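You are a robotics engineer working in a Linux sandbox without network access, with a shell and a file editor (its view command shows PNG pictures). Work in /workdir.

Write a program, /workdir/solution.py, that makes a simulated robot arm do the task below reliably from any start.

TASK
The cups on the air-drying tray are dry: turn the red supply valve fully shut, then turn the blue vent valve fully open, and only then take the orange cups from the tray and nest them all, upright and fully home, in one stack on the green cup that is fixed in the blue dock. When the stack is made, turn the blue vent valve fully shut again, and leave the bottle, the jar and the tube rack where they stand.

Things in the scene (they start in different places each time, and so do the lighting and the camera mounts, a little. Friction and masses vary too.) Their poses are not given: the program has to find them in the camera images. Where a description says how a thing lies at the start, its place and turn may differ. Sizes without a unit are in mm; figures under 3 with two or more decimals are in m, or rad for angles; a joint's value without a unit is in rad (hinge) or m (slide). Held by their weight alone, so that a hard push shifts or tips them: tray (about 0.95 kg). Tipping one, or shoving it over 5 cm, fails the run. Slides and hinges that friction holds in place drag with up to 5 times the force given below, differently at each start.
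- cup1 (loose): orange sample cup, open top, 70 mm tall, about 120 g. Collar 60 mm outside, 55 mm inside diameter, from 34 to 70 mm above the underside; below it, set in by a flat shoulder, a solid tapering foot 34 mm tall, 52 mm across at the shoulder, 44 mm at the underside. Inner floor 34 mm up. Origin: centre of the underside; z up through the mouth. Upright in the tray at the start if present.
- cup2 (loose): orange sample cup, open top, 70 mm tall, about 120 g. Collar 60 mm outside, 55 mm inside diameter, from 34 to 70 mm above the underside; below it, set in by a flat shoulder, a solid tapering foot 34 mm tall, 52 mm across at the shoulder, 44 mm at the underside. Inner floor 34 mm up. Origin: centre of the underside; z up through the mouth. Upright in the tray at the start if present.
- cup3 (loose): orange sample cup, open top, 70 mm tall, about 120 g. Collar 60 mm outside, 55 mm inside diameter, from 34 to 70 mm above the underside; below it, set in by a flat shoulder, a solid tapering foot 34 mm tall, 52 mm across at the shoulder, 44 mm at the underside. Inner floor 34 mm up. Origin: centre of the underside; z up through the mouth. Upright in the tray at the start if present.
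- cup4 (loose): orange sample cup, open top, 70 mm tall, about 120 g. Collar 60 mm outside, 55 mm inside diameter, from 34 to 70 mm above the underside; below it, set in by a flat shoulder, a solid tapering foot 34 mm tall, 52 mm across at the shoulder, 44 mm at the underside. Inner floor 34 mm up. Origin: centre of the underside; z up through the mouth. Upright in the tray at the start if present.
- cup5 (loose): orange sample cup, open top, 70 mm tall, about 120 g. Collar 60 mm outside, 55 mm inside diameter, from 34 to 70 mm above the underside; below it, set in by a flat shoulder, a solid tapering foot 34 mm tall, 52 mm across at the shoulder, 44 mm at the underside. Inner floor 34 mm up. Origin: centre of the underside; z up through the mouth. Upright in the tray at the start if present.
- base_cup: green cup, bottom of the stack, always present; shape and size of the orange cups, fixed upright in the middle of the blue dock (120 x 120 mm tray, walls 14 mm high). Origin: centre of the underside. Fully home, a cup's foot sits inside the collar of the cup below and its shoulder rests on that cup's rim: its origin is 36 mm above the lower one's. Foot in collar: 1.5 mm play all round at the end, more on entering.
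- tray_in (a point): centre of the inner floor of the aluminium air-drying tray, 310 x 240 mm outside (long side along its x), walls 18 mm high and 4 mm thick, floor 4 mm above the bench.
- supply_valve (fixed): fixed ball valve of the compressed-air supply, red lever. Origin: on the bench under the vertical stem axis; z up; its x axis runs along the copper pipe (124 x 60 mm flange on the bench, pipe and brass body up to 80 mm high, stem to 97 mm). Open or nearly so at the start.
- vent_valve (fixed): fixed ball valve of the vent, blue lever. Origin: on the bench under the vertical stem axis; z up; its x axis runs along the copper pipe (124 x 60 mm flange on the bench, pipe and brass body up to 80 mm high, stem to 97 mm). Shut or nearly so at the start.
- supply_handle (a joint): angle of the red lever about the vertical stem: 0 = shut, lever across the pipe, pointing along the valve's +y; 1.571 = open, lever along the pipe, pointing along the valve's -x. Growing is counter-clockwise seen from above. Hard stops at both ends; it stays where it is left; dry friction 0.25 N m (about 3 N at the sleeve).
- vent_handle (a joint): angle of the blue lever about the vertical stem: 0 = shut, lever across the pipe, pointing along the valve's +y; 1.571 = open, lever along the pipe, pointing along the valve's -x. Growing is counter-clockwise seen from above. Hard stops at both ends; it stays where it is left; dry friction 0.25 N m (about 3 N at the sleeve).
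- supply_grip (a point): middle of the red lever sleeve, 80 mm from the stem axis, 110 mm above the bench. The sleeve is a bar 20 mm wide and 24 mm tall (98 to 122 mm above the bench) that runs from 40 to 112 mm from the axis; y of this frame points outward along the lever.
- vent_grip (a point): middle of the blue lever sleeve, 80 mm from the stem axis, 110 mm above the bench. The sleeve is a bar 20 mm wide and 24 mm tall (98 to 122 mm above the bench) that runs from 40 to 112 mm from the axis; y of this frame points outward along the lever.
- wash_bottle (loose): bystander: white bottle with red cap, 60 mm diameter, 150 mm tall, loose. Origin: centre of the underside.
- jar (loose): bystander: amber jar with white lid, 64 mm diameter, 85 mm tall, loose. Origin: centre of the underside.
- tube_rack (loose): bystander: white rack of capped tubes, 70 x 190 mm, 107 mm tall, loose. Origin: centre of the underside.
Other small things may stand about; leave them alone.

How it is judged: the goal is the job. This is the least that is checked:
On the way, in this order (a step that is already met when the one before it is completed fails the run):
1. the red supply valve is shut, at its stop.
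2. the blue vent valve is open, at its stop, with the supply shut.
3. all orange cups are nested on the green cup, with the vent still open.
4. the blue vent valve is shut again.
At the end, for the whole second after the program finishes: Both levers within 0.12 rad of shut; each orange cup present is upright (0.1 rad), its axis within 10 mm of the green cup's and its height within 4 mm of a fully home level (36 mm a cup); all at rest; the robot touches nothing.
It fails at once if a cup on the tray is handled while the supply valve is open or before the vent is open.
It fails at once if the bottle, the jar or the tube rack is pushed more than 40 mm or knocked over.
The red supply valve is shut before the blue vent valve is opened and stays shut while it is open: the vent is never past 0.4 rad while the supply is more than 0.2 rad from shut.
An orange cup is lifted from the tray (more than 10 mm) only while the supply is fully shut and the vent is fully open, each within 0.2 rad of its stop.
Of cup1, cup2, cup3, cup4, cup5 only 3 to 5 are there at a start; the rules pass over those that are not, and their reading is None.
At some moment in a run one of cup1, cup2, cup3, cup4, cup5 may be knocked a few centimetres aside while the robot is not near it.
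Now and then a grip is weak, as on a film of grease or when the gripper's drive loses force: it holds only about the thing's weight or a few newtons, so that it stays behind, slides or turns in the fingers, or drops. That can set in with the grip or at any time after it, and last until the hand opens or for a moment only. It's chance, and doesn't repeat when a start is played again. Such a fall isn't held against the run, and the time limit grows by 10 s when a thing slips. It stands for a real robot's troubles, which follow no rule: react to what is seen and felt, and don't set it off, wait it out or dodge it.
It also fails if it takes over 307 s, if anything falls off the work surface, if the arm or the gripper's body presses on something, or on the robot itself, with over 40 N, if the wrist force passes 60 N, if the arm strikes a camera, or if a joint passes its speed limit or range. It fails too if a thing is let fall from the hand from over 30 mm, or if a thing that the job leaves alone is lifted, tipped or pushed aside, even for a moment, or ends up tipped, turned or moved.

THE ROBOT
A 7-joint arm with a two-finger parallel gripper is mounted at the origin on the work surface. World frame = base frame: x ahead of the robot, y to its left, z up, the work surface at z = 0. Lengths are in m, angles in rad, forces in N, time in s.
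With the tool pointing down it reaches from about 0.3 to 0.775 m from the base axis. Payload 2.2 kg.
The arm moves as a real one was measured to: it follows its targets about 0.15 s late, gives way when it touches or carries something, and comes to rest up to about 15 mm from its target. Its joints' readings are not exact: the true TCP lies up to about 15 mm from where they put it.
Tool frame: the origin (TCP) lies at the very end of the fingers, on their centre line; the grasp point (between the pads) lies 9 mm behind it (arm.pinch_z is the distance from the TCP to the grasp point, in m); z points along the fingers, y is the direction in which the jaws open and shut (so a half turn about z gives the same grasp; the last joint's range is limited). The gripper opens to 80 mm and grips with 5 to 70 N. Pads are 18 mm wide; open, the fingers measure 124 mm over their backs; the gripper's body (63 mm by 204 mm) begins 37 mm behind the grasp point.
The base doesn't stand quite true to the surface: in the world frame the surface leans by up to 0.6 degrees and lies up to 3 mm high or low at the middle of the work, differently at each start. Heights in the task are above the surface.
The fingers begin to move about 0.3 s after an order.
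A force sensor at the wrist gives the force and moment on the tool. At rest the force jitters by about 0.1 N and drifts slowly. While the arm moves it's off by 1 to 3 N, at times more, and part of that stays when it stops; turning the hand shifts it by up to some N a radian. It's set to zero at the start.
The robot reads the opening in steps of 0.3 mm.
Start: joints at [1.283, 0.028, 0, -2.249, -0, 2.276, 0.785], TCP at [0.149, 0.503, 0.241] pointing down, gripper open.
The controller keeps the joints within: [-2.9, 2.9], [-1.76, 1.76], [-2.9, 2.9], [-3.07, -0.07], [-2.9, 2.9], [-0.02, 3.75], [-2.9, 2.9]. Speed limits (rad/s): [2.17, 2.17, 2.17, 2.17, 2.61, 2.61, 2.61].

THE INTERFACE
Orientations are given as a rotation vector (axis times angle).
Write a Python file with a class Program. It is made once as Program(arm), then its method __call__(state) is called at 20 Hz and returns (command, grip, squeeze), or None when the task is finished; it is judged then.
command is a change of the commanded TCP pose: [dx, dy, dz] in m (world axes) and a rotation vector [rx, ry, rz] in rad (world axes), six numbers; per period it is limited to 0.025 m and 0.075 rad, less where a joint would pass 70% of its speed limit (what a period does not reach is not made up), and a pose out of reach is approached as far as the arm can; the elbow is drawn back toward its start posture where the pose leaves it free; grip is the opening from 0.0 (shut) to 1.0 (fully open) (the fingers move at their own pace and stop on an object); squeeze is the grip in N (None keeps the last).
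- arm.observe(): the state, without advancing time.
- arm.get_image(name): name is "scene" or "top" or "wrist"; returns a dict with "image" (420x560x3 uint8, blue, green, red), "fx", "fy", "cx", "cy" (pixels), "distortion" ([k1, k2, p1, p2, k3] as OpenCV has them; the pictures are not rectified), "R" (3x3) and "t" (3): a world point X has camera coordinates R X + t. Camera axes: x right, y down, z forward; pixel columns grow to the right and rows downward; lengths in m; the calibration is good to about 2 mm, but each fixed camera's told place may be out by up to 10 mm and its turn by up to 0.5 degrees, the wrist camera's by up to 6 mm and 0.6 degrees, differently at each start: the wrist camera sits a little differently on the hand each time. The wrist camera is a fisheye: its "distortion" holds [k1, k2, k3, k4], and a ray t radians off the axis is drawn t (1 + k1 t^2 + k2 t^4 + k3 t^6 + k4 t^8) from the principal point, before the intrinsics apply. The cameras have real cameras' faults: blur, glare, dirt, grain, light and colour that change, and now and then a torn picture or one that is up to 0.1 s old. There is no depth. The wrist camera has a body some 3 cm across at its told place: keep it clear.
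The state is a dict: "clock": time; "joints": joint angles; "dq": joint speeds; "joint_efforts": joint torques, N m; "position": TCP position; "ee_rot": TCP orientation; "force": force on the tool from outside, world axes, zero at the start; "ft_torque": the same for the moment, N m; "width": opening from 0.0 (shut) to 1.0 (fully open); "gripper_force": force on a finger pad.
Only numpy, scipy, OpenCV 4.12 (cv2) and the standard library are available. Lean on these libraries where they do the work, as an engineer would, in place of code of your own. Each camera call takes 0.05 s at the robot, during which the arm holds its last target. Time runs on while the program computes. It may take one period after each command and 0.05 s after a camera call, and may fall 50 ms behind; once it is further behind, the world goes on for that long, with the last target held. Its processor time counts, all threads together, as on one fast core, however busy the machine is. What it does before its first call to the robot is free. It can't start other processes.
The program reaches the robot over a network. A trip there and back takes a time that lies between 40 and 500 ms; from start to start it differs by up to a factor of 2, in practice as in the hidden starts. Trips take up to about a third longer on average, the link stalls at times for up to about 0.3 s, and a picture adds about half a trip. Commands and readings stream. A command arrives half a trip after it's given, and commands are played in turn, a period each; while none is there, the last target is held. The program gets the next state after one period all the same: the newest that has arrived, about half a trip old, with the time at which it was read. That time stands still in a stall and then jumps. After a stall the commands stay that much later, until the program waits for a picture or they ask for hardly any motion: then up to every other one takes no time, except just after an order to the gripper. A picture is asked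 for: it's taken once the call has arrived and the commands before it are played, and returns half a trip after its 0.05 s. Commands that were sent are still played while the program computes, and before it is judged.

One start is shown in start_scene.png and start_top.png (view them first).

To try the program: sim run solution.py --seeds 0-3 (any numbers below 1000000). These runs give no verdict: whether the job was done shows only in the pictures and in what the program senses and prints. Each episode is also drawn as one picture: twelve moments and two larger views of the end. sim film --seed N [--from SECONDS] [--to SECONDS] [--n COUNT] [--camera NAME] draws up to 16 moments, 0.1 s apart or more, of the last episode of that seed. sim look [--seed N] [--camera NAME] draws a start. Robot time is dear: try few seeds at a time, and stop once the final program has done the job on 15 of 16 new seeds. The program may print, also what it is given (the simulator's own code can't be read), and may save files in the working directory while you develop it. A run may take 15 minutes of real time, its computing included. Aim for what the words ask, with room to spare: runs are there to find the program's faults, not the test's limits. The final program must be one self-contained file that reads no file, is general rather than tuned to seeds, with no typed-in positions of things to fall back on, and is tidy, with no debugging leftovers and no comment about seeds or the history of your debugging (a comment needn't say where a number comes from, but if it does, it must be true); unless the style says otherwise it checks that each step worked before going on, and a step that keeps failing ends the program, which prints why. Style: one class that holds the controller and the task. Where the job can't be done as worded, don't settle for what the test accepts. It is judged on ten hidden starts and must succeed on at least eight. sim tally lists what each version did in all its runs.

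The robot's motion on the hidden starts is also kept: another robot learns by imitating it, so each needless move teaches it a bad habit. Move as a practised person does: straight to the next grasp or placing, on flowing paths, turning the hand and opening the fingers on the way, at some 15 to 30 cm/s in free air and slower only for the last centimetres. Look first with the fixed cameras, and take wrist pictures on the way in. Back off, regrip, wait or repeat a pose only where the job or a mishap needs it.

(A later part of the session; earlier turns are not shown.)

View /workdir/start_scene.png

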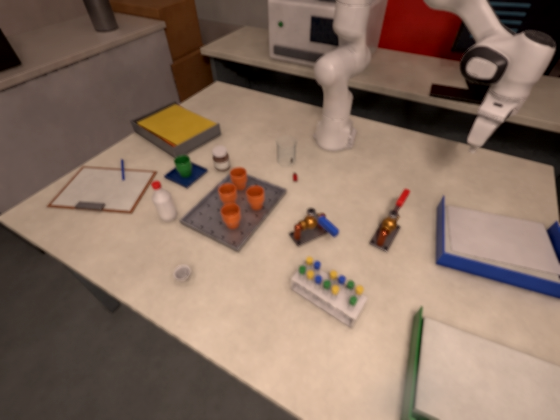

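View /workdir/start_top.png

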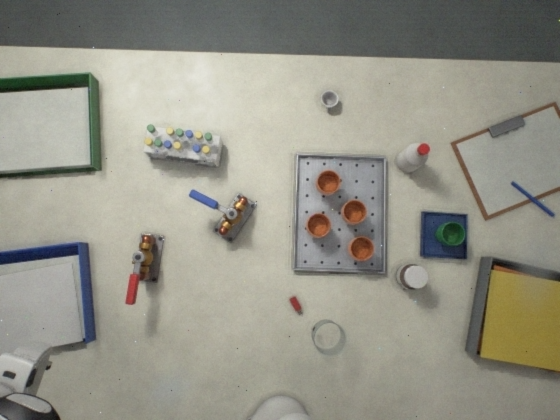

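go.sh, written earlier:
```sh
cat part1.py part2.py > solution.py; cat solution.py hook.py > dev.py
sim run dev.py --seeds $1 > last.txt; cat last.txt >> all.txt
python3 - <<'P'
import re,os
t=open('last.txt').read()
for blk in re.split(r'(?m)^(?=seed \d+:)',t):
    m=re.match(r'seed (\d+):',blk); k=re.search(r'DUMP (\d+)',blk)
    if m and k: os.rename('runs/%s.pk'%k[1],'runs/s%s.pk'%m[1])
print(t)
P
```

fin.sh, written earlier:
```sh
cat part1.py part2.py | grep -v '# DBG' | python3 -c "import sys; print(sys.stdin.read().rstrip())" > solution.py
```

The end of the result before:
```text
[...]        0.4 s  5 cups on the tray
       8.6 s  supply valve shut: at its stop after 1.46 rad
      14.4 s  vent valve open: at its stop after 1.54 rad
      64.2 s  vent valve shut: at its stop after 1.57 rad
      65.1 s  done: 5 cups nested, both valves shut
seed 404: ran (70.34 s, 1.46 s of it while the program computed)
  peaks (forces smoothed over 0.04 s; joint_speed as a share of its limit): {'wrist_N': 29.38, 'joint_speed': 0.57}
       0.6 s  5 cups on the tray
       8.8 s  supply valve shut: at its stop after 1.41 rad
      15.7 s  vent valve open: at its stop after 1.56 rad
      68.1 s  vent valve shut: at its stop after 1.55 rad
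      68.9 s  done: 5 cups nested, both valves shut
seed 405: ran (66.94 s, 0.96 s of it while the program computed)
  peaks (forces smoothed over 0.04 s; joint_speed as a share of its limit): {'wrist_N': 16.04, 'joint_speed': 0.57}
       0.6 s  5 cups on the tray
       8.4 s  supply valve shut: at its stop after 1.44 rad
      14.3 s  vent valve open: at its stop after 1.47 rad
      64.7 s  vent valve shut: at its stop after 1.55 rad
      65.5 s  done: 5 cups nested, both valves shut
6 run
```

```bash
cd /workdir && sim film --seed 401 --from 44.4 --to 50.4 --n 16 --camera wrist; cp pics/$(ls -t pics | head -1) m2.png; bash go.sh 401 "" | grep "lever\|turned\|after\|valve" | cut -c1-130; bash fin.sh; md5sum solution.py
```

View /workdir/m2.png

```text
picture: /workdir/pics/part_3_401.png
       3.4 s  lever fit [0.5011 0.3753 0.1158 2.8923] [ 0.0111 -0.0127  0.0058] 1.00
       7.2 s  turned 1.50 drag 8.4 21.6 felt True r 0.088
       7.9 s  after: [-0.0046  0.0009  0.0025] 1.355 hand 1.395 share 0.86
       7.9 s  supply valve shut: at its stop after 1.54 rad
       9.9 s  lever fit [0.5999 0.0956 0.1026 1.2332] [-0.0144 -0.0092 -0.0132] 0.93
      13.4 s  turned 1.29 drag 8.7 21.4 felt True r 0.076
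      14.1 s  after: [ 0.0177  0.004  -0.0106] 2.681 hand 2.524 share 0.75
      14.1 s  vent valve open: at its stop after 1.45 rad
      41.5 s  lever fit [0.6096 0.1012 0.1061 2.6929] [0.0098 0.0055 0.0034] 0.98
      45.0 s  turned 1.50 drag 8.5 20.9 felt True r 0.086
      45.7 s  after: [-0.011  -0.0004  0.0005] 1.128 hand 1.190 share 0.84
      45.7 s  vent valve shut: at its stop after 1.57 rad
      46.6 s  done: 3 cups nested, both valves shut
8ee68b19c6a86bc292d03a44d06c017c  solution.py
```

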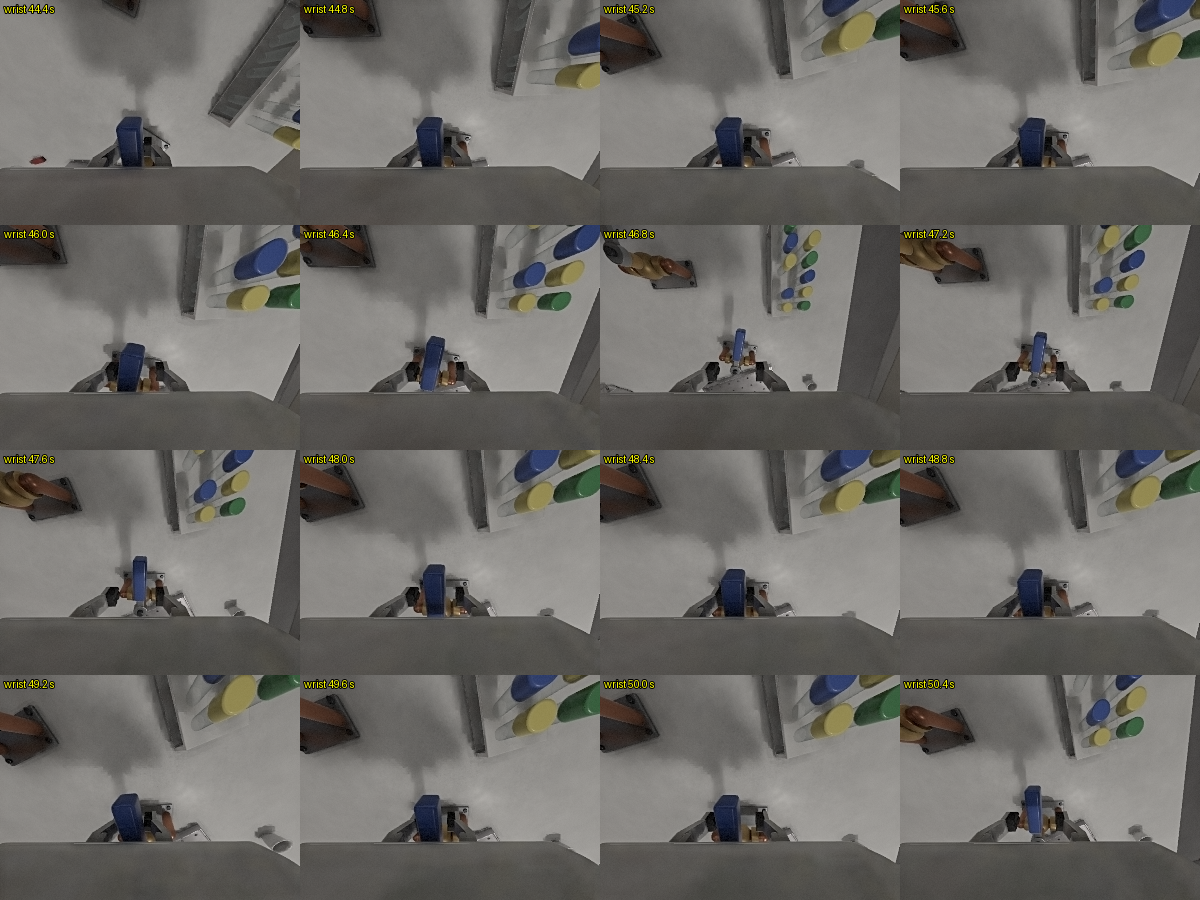

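```bash
cd /workdir && sim run solution.py --seeds 406-410 | tee -a final3.txt | grep -v "is nested\|printed\|drawn"
```

```text
seed 406: ran (67.05 s, 1.32 s of it while the program computed)
  peaks (forces smoothed over 0.04 s; joint_speed as a share of its limit): {'wrist_N': 19.35, 'joint_speed': 0.56}
       0.7 s  5 cups on the tray
       8.4 s  supply valve shut: at its stop after 1.45 rad
      14.8 s  vent valve open: at its stop after 1.49 rad
      64.8 s  vent valve shut: at its stop after 1.58 rad
      65.6 s  done: 5 cups nested, both valves shut
seed 407: ran (48.49 s, 1.06 s of it while the program computed)
  peaks (forces smoothed over 0.04 s; joint_speed as a share of its limit): {'wrist_N': 16.4, 'joint_speed': 0.56}
       0.6 s  3 cups on the tray
       8.6 s  supply valve shut: at its stop after 1.50 rad
      14.4 s  vent valve open: at its stop after 1.48 rad
      46.2 s  vent valve shut: at its stop after 1.56 rad
      47.1 s  done: 3 cups nested, both valves shut
seed 408: ran (57.07 s, 1.18 s of it while the program computed)
  peaks (forces smoothed over 0.04 s; joint_speed as a share of its limit): {'wrist_N': 12.18, 'joint_speed': 0.57}
       0.5 s  4 cups on the tray
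       8.5 s  supply valve shut: at its stop after 1.49 rad
      14.4 s  vent valve open: at its stop after 1.56 rad
      54.8 s  vent valve shut: at its stop after 1.57 rad
      55.7 s  done: 4 cups nested, both valves shut
seed 409: ran (50.15 s, 0.85 s of it while the program computed)
  peaks (forces smoothed over 0.04 s; joint_speed as a share of its limit): {'wrist_N': 14.14, 'joint_speed': 0.57}
       0.7 s  3 cups on the tray
       8.6 s  supply valve shut: at its stop after 1.54 rad
      14.9 s  vent valve open: at its stop after 1.53 rad
      47.9 s  vent valve shut: at its stop after 1.57 rad
      48.7 s  done: 3 cups nested, both valves shut
seed 410: ran (47.81 s, 0.59 s of it while the program computed)
  peaks (forces smoothed over 0.04 s; joint_speed as a share of its limit): {'wrist_N': 16.69, 'joint_speed': 0.57}
       0.5 s  3 cups on the tray
       8.3 s  supply valve shut: at its stop after 1.49 rad
      14.1 s  vent valve open: at its stop after 1.46 rad
      45.6 s  vent valve shut: at its stop after 1.57 rad
      46.4 s  done: 3 cups nested, both valves shut
5 run
```

```bash
cd /workdir && sim run solution.py --seeds 411-415 | tee -a final3.txt | grep -v "is nested\|printed\|drawn"; sim tally | tail -8; python3 - <<'P'
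import re,cv2,numpy as np
F=re.findall(r'seed (\d+) drawn, picture: (\S+)',open('final3.txt').read()); out=[]
for s,f in F:
    i=cv2.imread(f); top=i[730:1060,660:1160]; sc=cv2.resize(i[500:660,950:1150],(412,330),interpolation=cv2.INTER_CUBIC); w=cv2.resize(i[850:1020,200:370],(220,330))
    o=cv2.convertScaleAbs(np.hstack([top,sc,w]),alpha=1.35); cv2.putText(o,s,(5,25),0,.9,(0,0,255),2); out.append(o)
for k in (0,1): cv2.imwrite('e%d.png'%k,np.vstack([np.hstack(out[8*k+j:8*k+j+2]) for j in range(0,8,2)]))
P
```

View /workdir/e0.png

View /workdir/e1.png

```text
seed 411: ran (56.23 s, 1.36 s of it while the program computed)
  peaks (forces smoothed over 0.04 s; joint_speed as a share of its limit): {'wrist_N': 16.89, 'joint_speed': 0.57}
       2.2 s  3 cups on the tray
       9.8 s  supply valve shut: at its stop after 1.42 rad
      15.9 s  vent valve open: at its stop after 1.47 rad
      28.6 s  the cup is out of the fingers
      54.0 s  vent valve shut: at its stop after 1.58 rad
      54.8 s  done: 3 cups nested, both valves shut
seed 412: ran (58.69 s, 0.82 s of it while the program computed)
  peaks (forces smoothed over 0.04 s; joint_speed as a share of its limit): {'wrist_N': 15.6, 'joint_speed': 0.56}
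       0.6 s  4 cups on the tray
       8.3 s  supply valve shut: at its stop after 1.45 rad
      14.9 s  vent valve open: at its stop after 1.56 rad
      56.4 s  vent valve shut: at its stop after 1.57 rad
      57.3 s  done: 4 cups nested, both valves shut
seed 413: ran (66.03 s, 1.5 s of it while the program computed)
  peaks (forces smoothed over 0.04 s; joint_speed as a share of its limit): {'wrist_N': 18.51, 'joint_speed': 0.54}
       0.5 s  5 cups on the tray
       8.5 s  supply valve shut: at its stop after 1.42 rad
      14.3 s  vent valve open: at its stop after 1.47 rad
      63.8 s  vent valve shut: at its stop after 1.57 rad
      64.6 s  done: 5 cups nested, both valves shut
seed 414: ran (57.28 s, 0.82 s of it while the program computed)
  peaks (forces smoothed over 0.04 s; joint_speed as a share of its limit): {'wrist_N': 24.0, 'joint_speed': 0.57}
       0.6 s  4 cups on the tray
       7.9 s  supply valve shut: at its stop after 1.39 rad
      14.5 s  vent valve open: at its stop after 1.58 rad
      55.0 s  vent valve shut: at its stop after 1.58 rad
      55.9 s  done: 4 cups nested, both valves shut
seed 415: ran (68.78 s, 0.82 s of it while the program computed)
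  peaks (forces smoothed over 0.04 s; joint_speed as a share of its limit): {'wrist_N': 16.66, 'joint_speed': 0.56}
       0.6 s  5 cups on the tray
       8.9 s  supply valve shut: at its stop after 1.53 rad
      15.2 s  vent valve open: at its stop after 1.55 rad
      66.5 s  vent valve shut: at its stop after 1.57 rad
      67.3 s  done: 5 cups nested, both valves shut
5 run
version 15, solution.py: 11 runs, on seeds 200-210; peak wrist force 25 N, highest fall 0 mm, largest shift of a thing to be left alone 0 mm
version 16, dev.py: 3 runs, on seeds 44,46,210; peak wrist force 20 N, highest fall 0 mm, largest shift of a thing to be left alone 0 mm
version 17, solution.py: 5 runs, on seeds 300-304; peak wrist force 25 N, highest fall 0 mm, largest shift of a thing to be left alone 0 mm
version 18, solution.py: 6 runs, on seeds 305-310; peak wrist force 19 N, highest fall 0 mm, largest shift of a thing to be left alone 0 mm
version 19, dev.py: 1 runs, on seeds 310; peak wrist force 14 N, highest fall 0 mm, largest shift of a thing to be left alone 0 mm
version 20, dev.py: 2 runs, on seeds 43,310; peak wrist force 16 N, highest fall 0 mm, largest shift of a thing to be left alone 0 mm
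version 21, solution.py as it stands: 16 runs, on seeds 400-415; peak wrist force 29 N, highest fall 0 mm, largest shift of a thing to be left alone 0 mm
version 22, dev.py: 1 runs, on seeds 401; peak wrist force 14 N, highest fall 0 mm, largest shift of a thing to be left alone 0 mm
```

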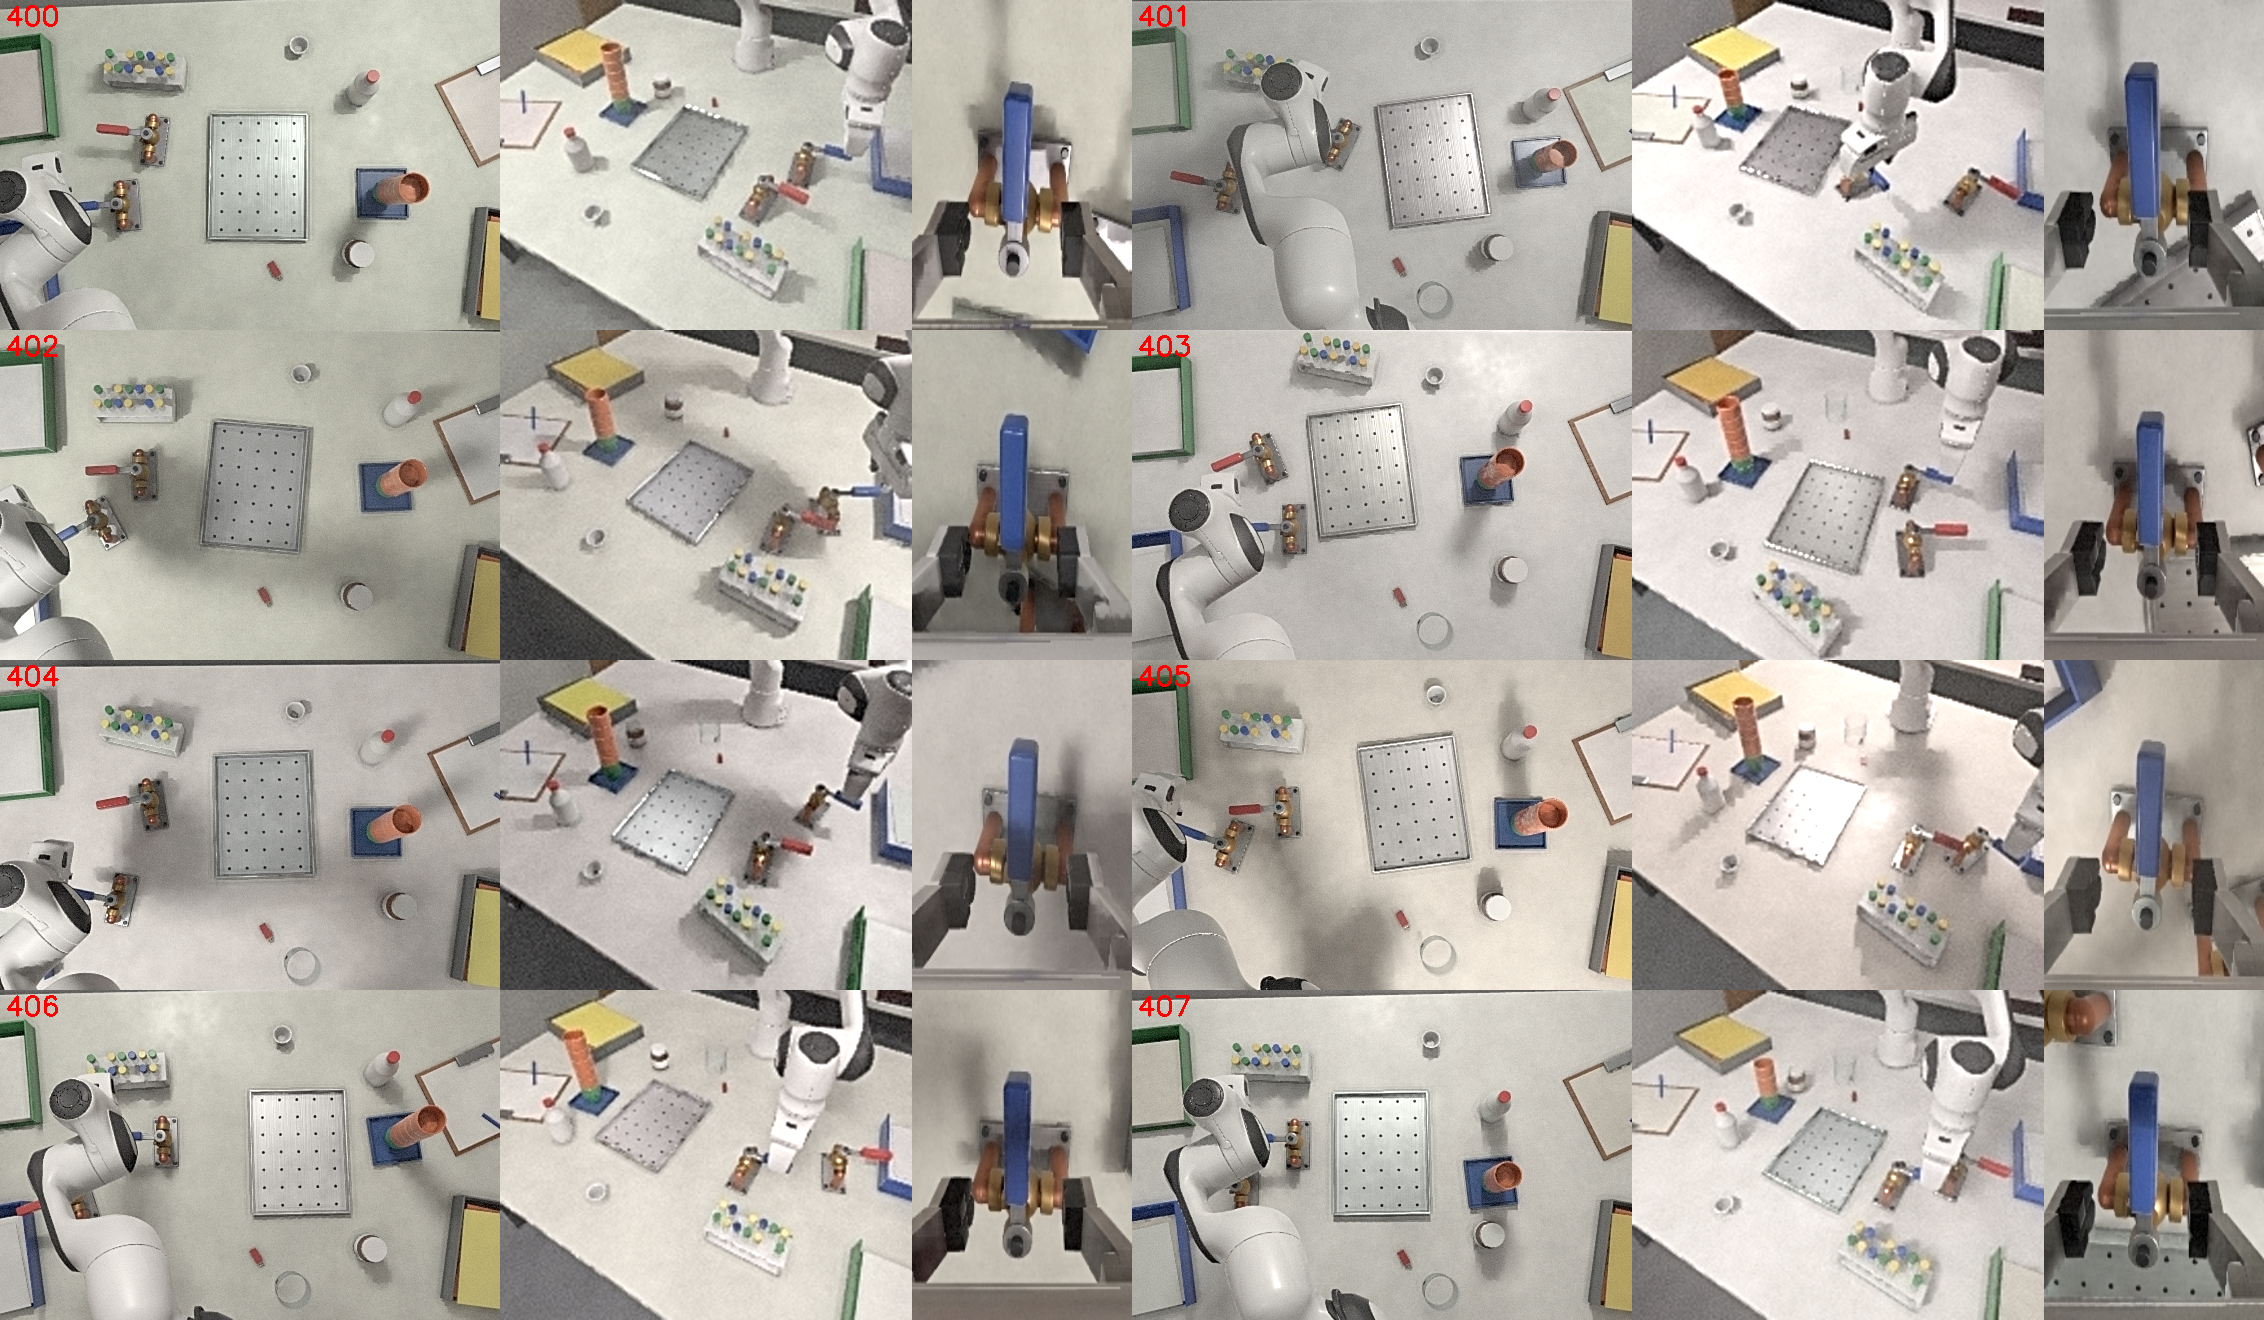

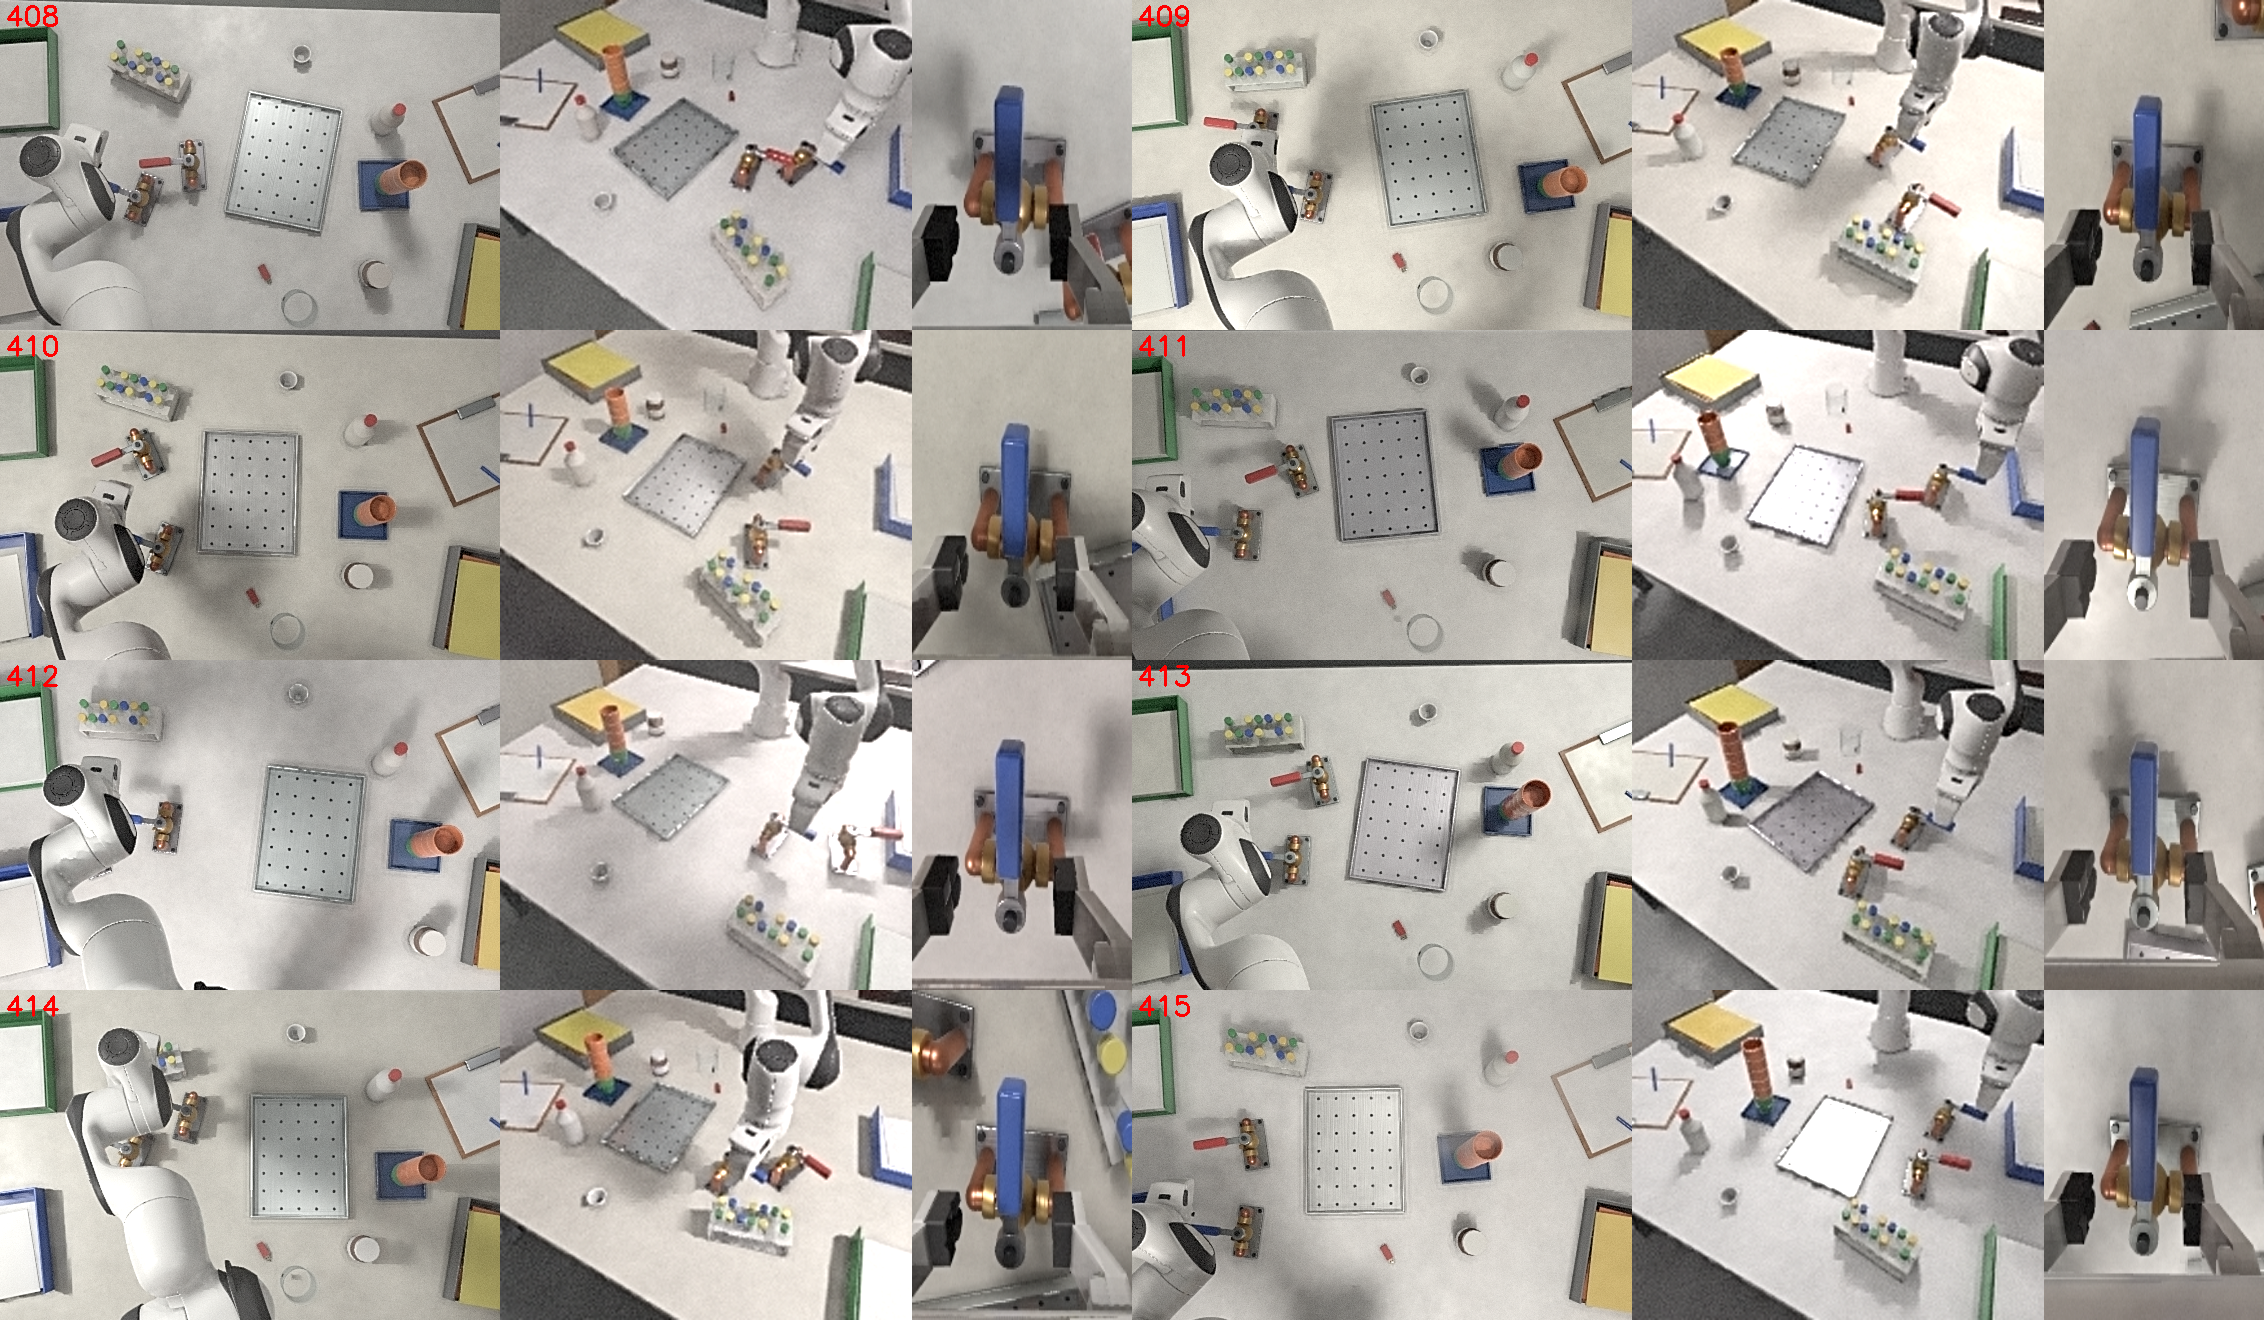

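```bash
cd /workdir && sim film --seed 411 --from 27 --to 33 --n 12 --camera scene; cp pics/$(ls -t pics | head -1) m2.png; md5sum solution.py; grep -c "^class " solution.py; grep -n "^import\|^from" solution.py; grep "ran (" final3.txt | awk '{print $4}' | tr -d '(' | sort -n | sed -n '1p;$p'
```

View /workdir/m2.png

```text
picture: /workdir/pics/part_4_411.png
8ee68b19c6a86bc292d03a44d06c017c  solution.py
1
7:from collections import deque
8:from itertools import product
10:import cv2
11:import numpy as np
12:from scipy import ndimage
13:from scipy.optimize import least_squares
14:from scipy.spatial.transform import Rotation
47.81
70.34
```

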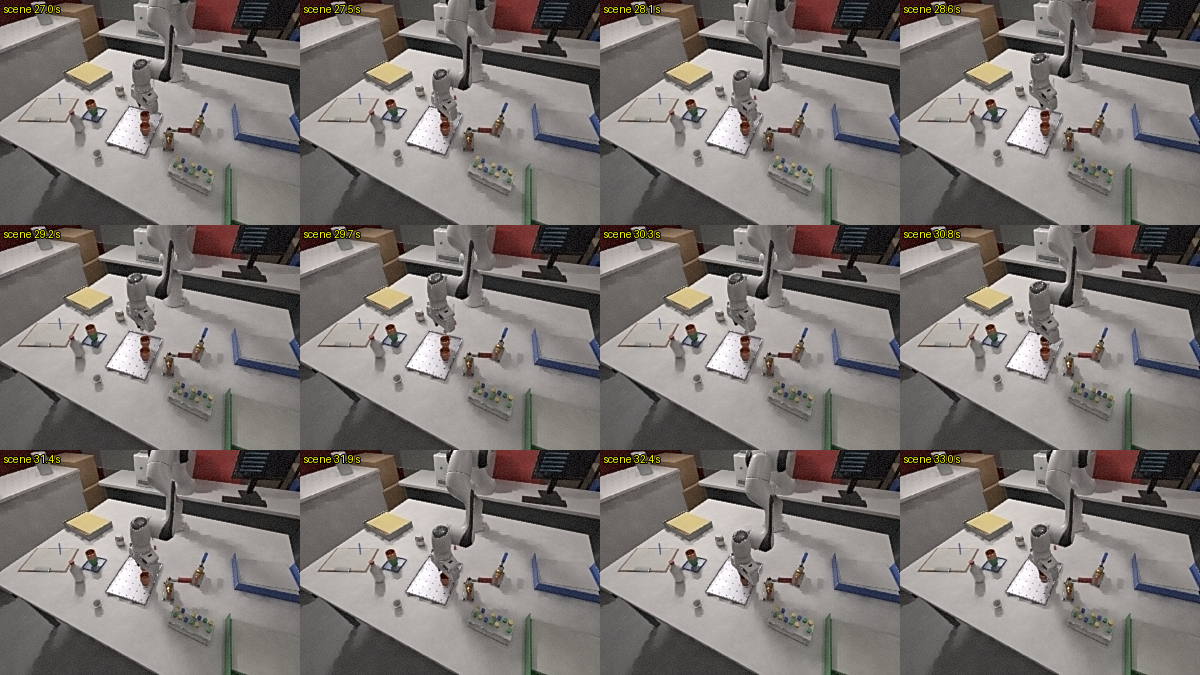

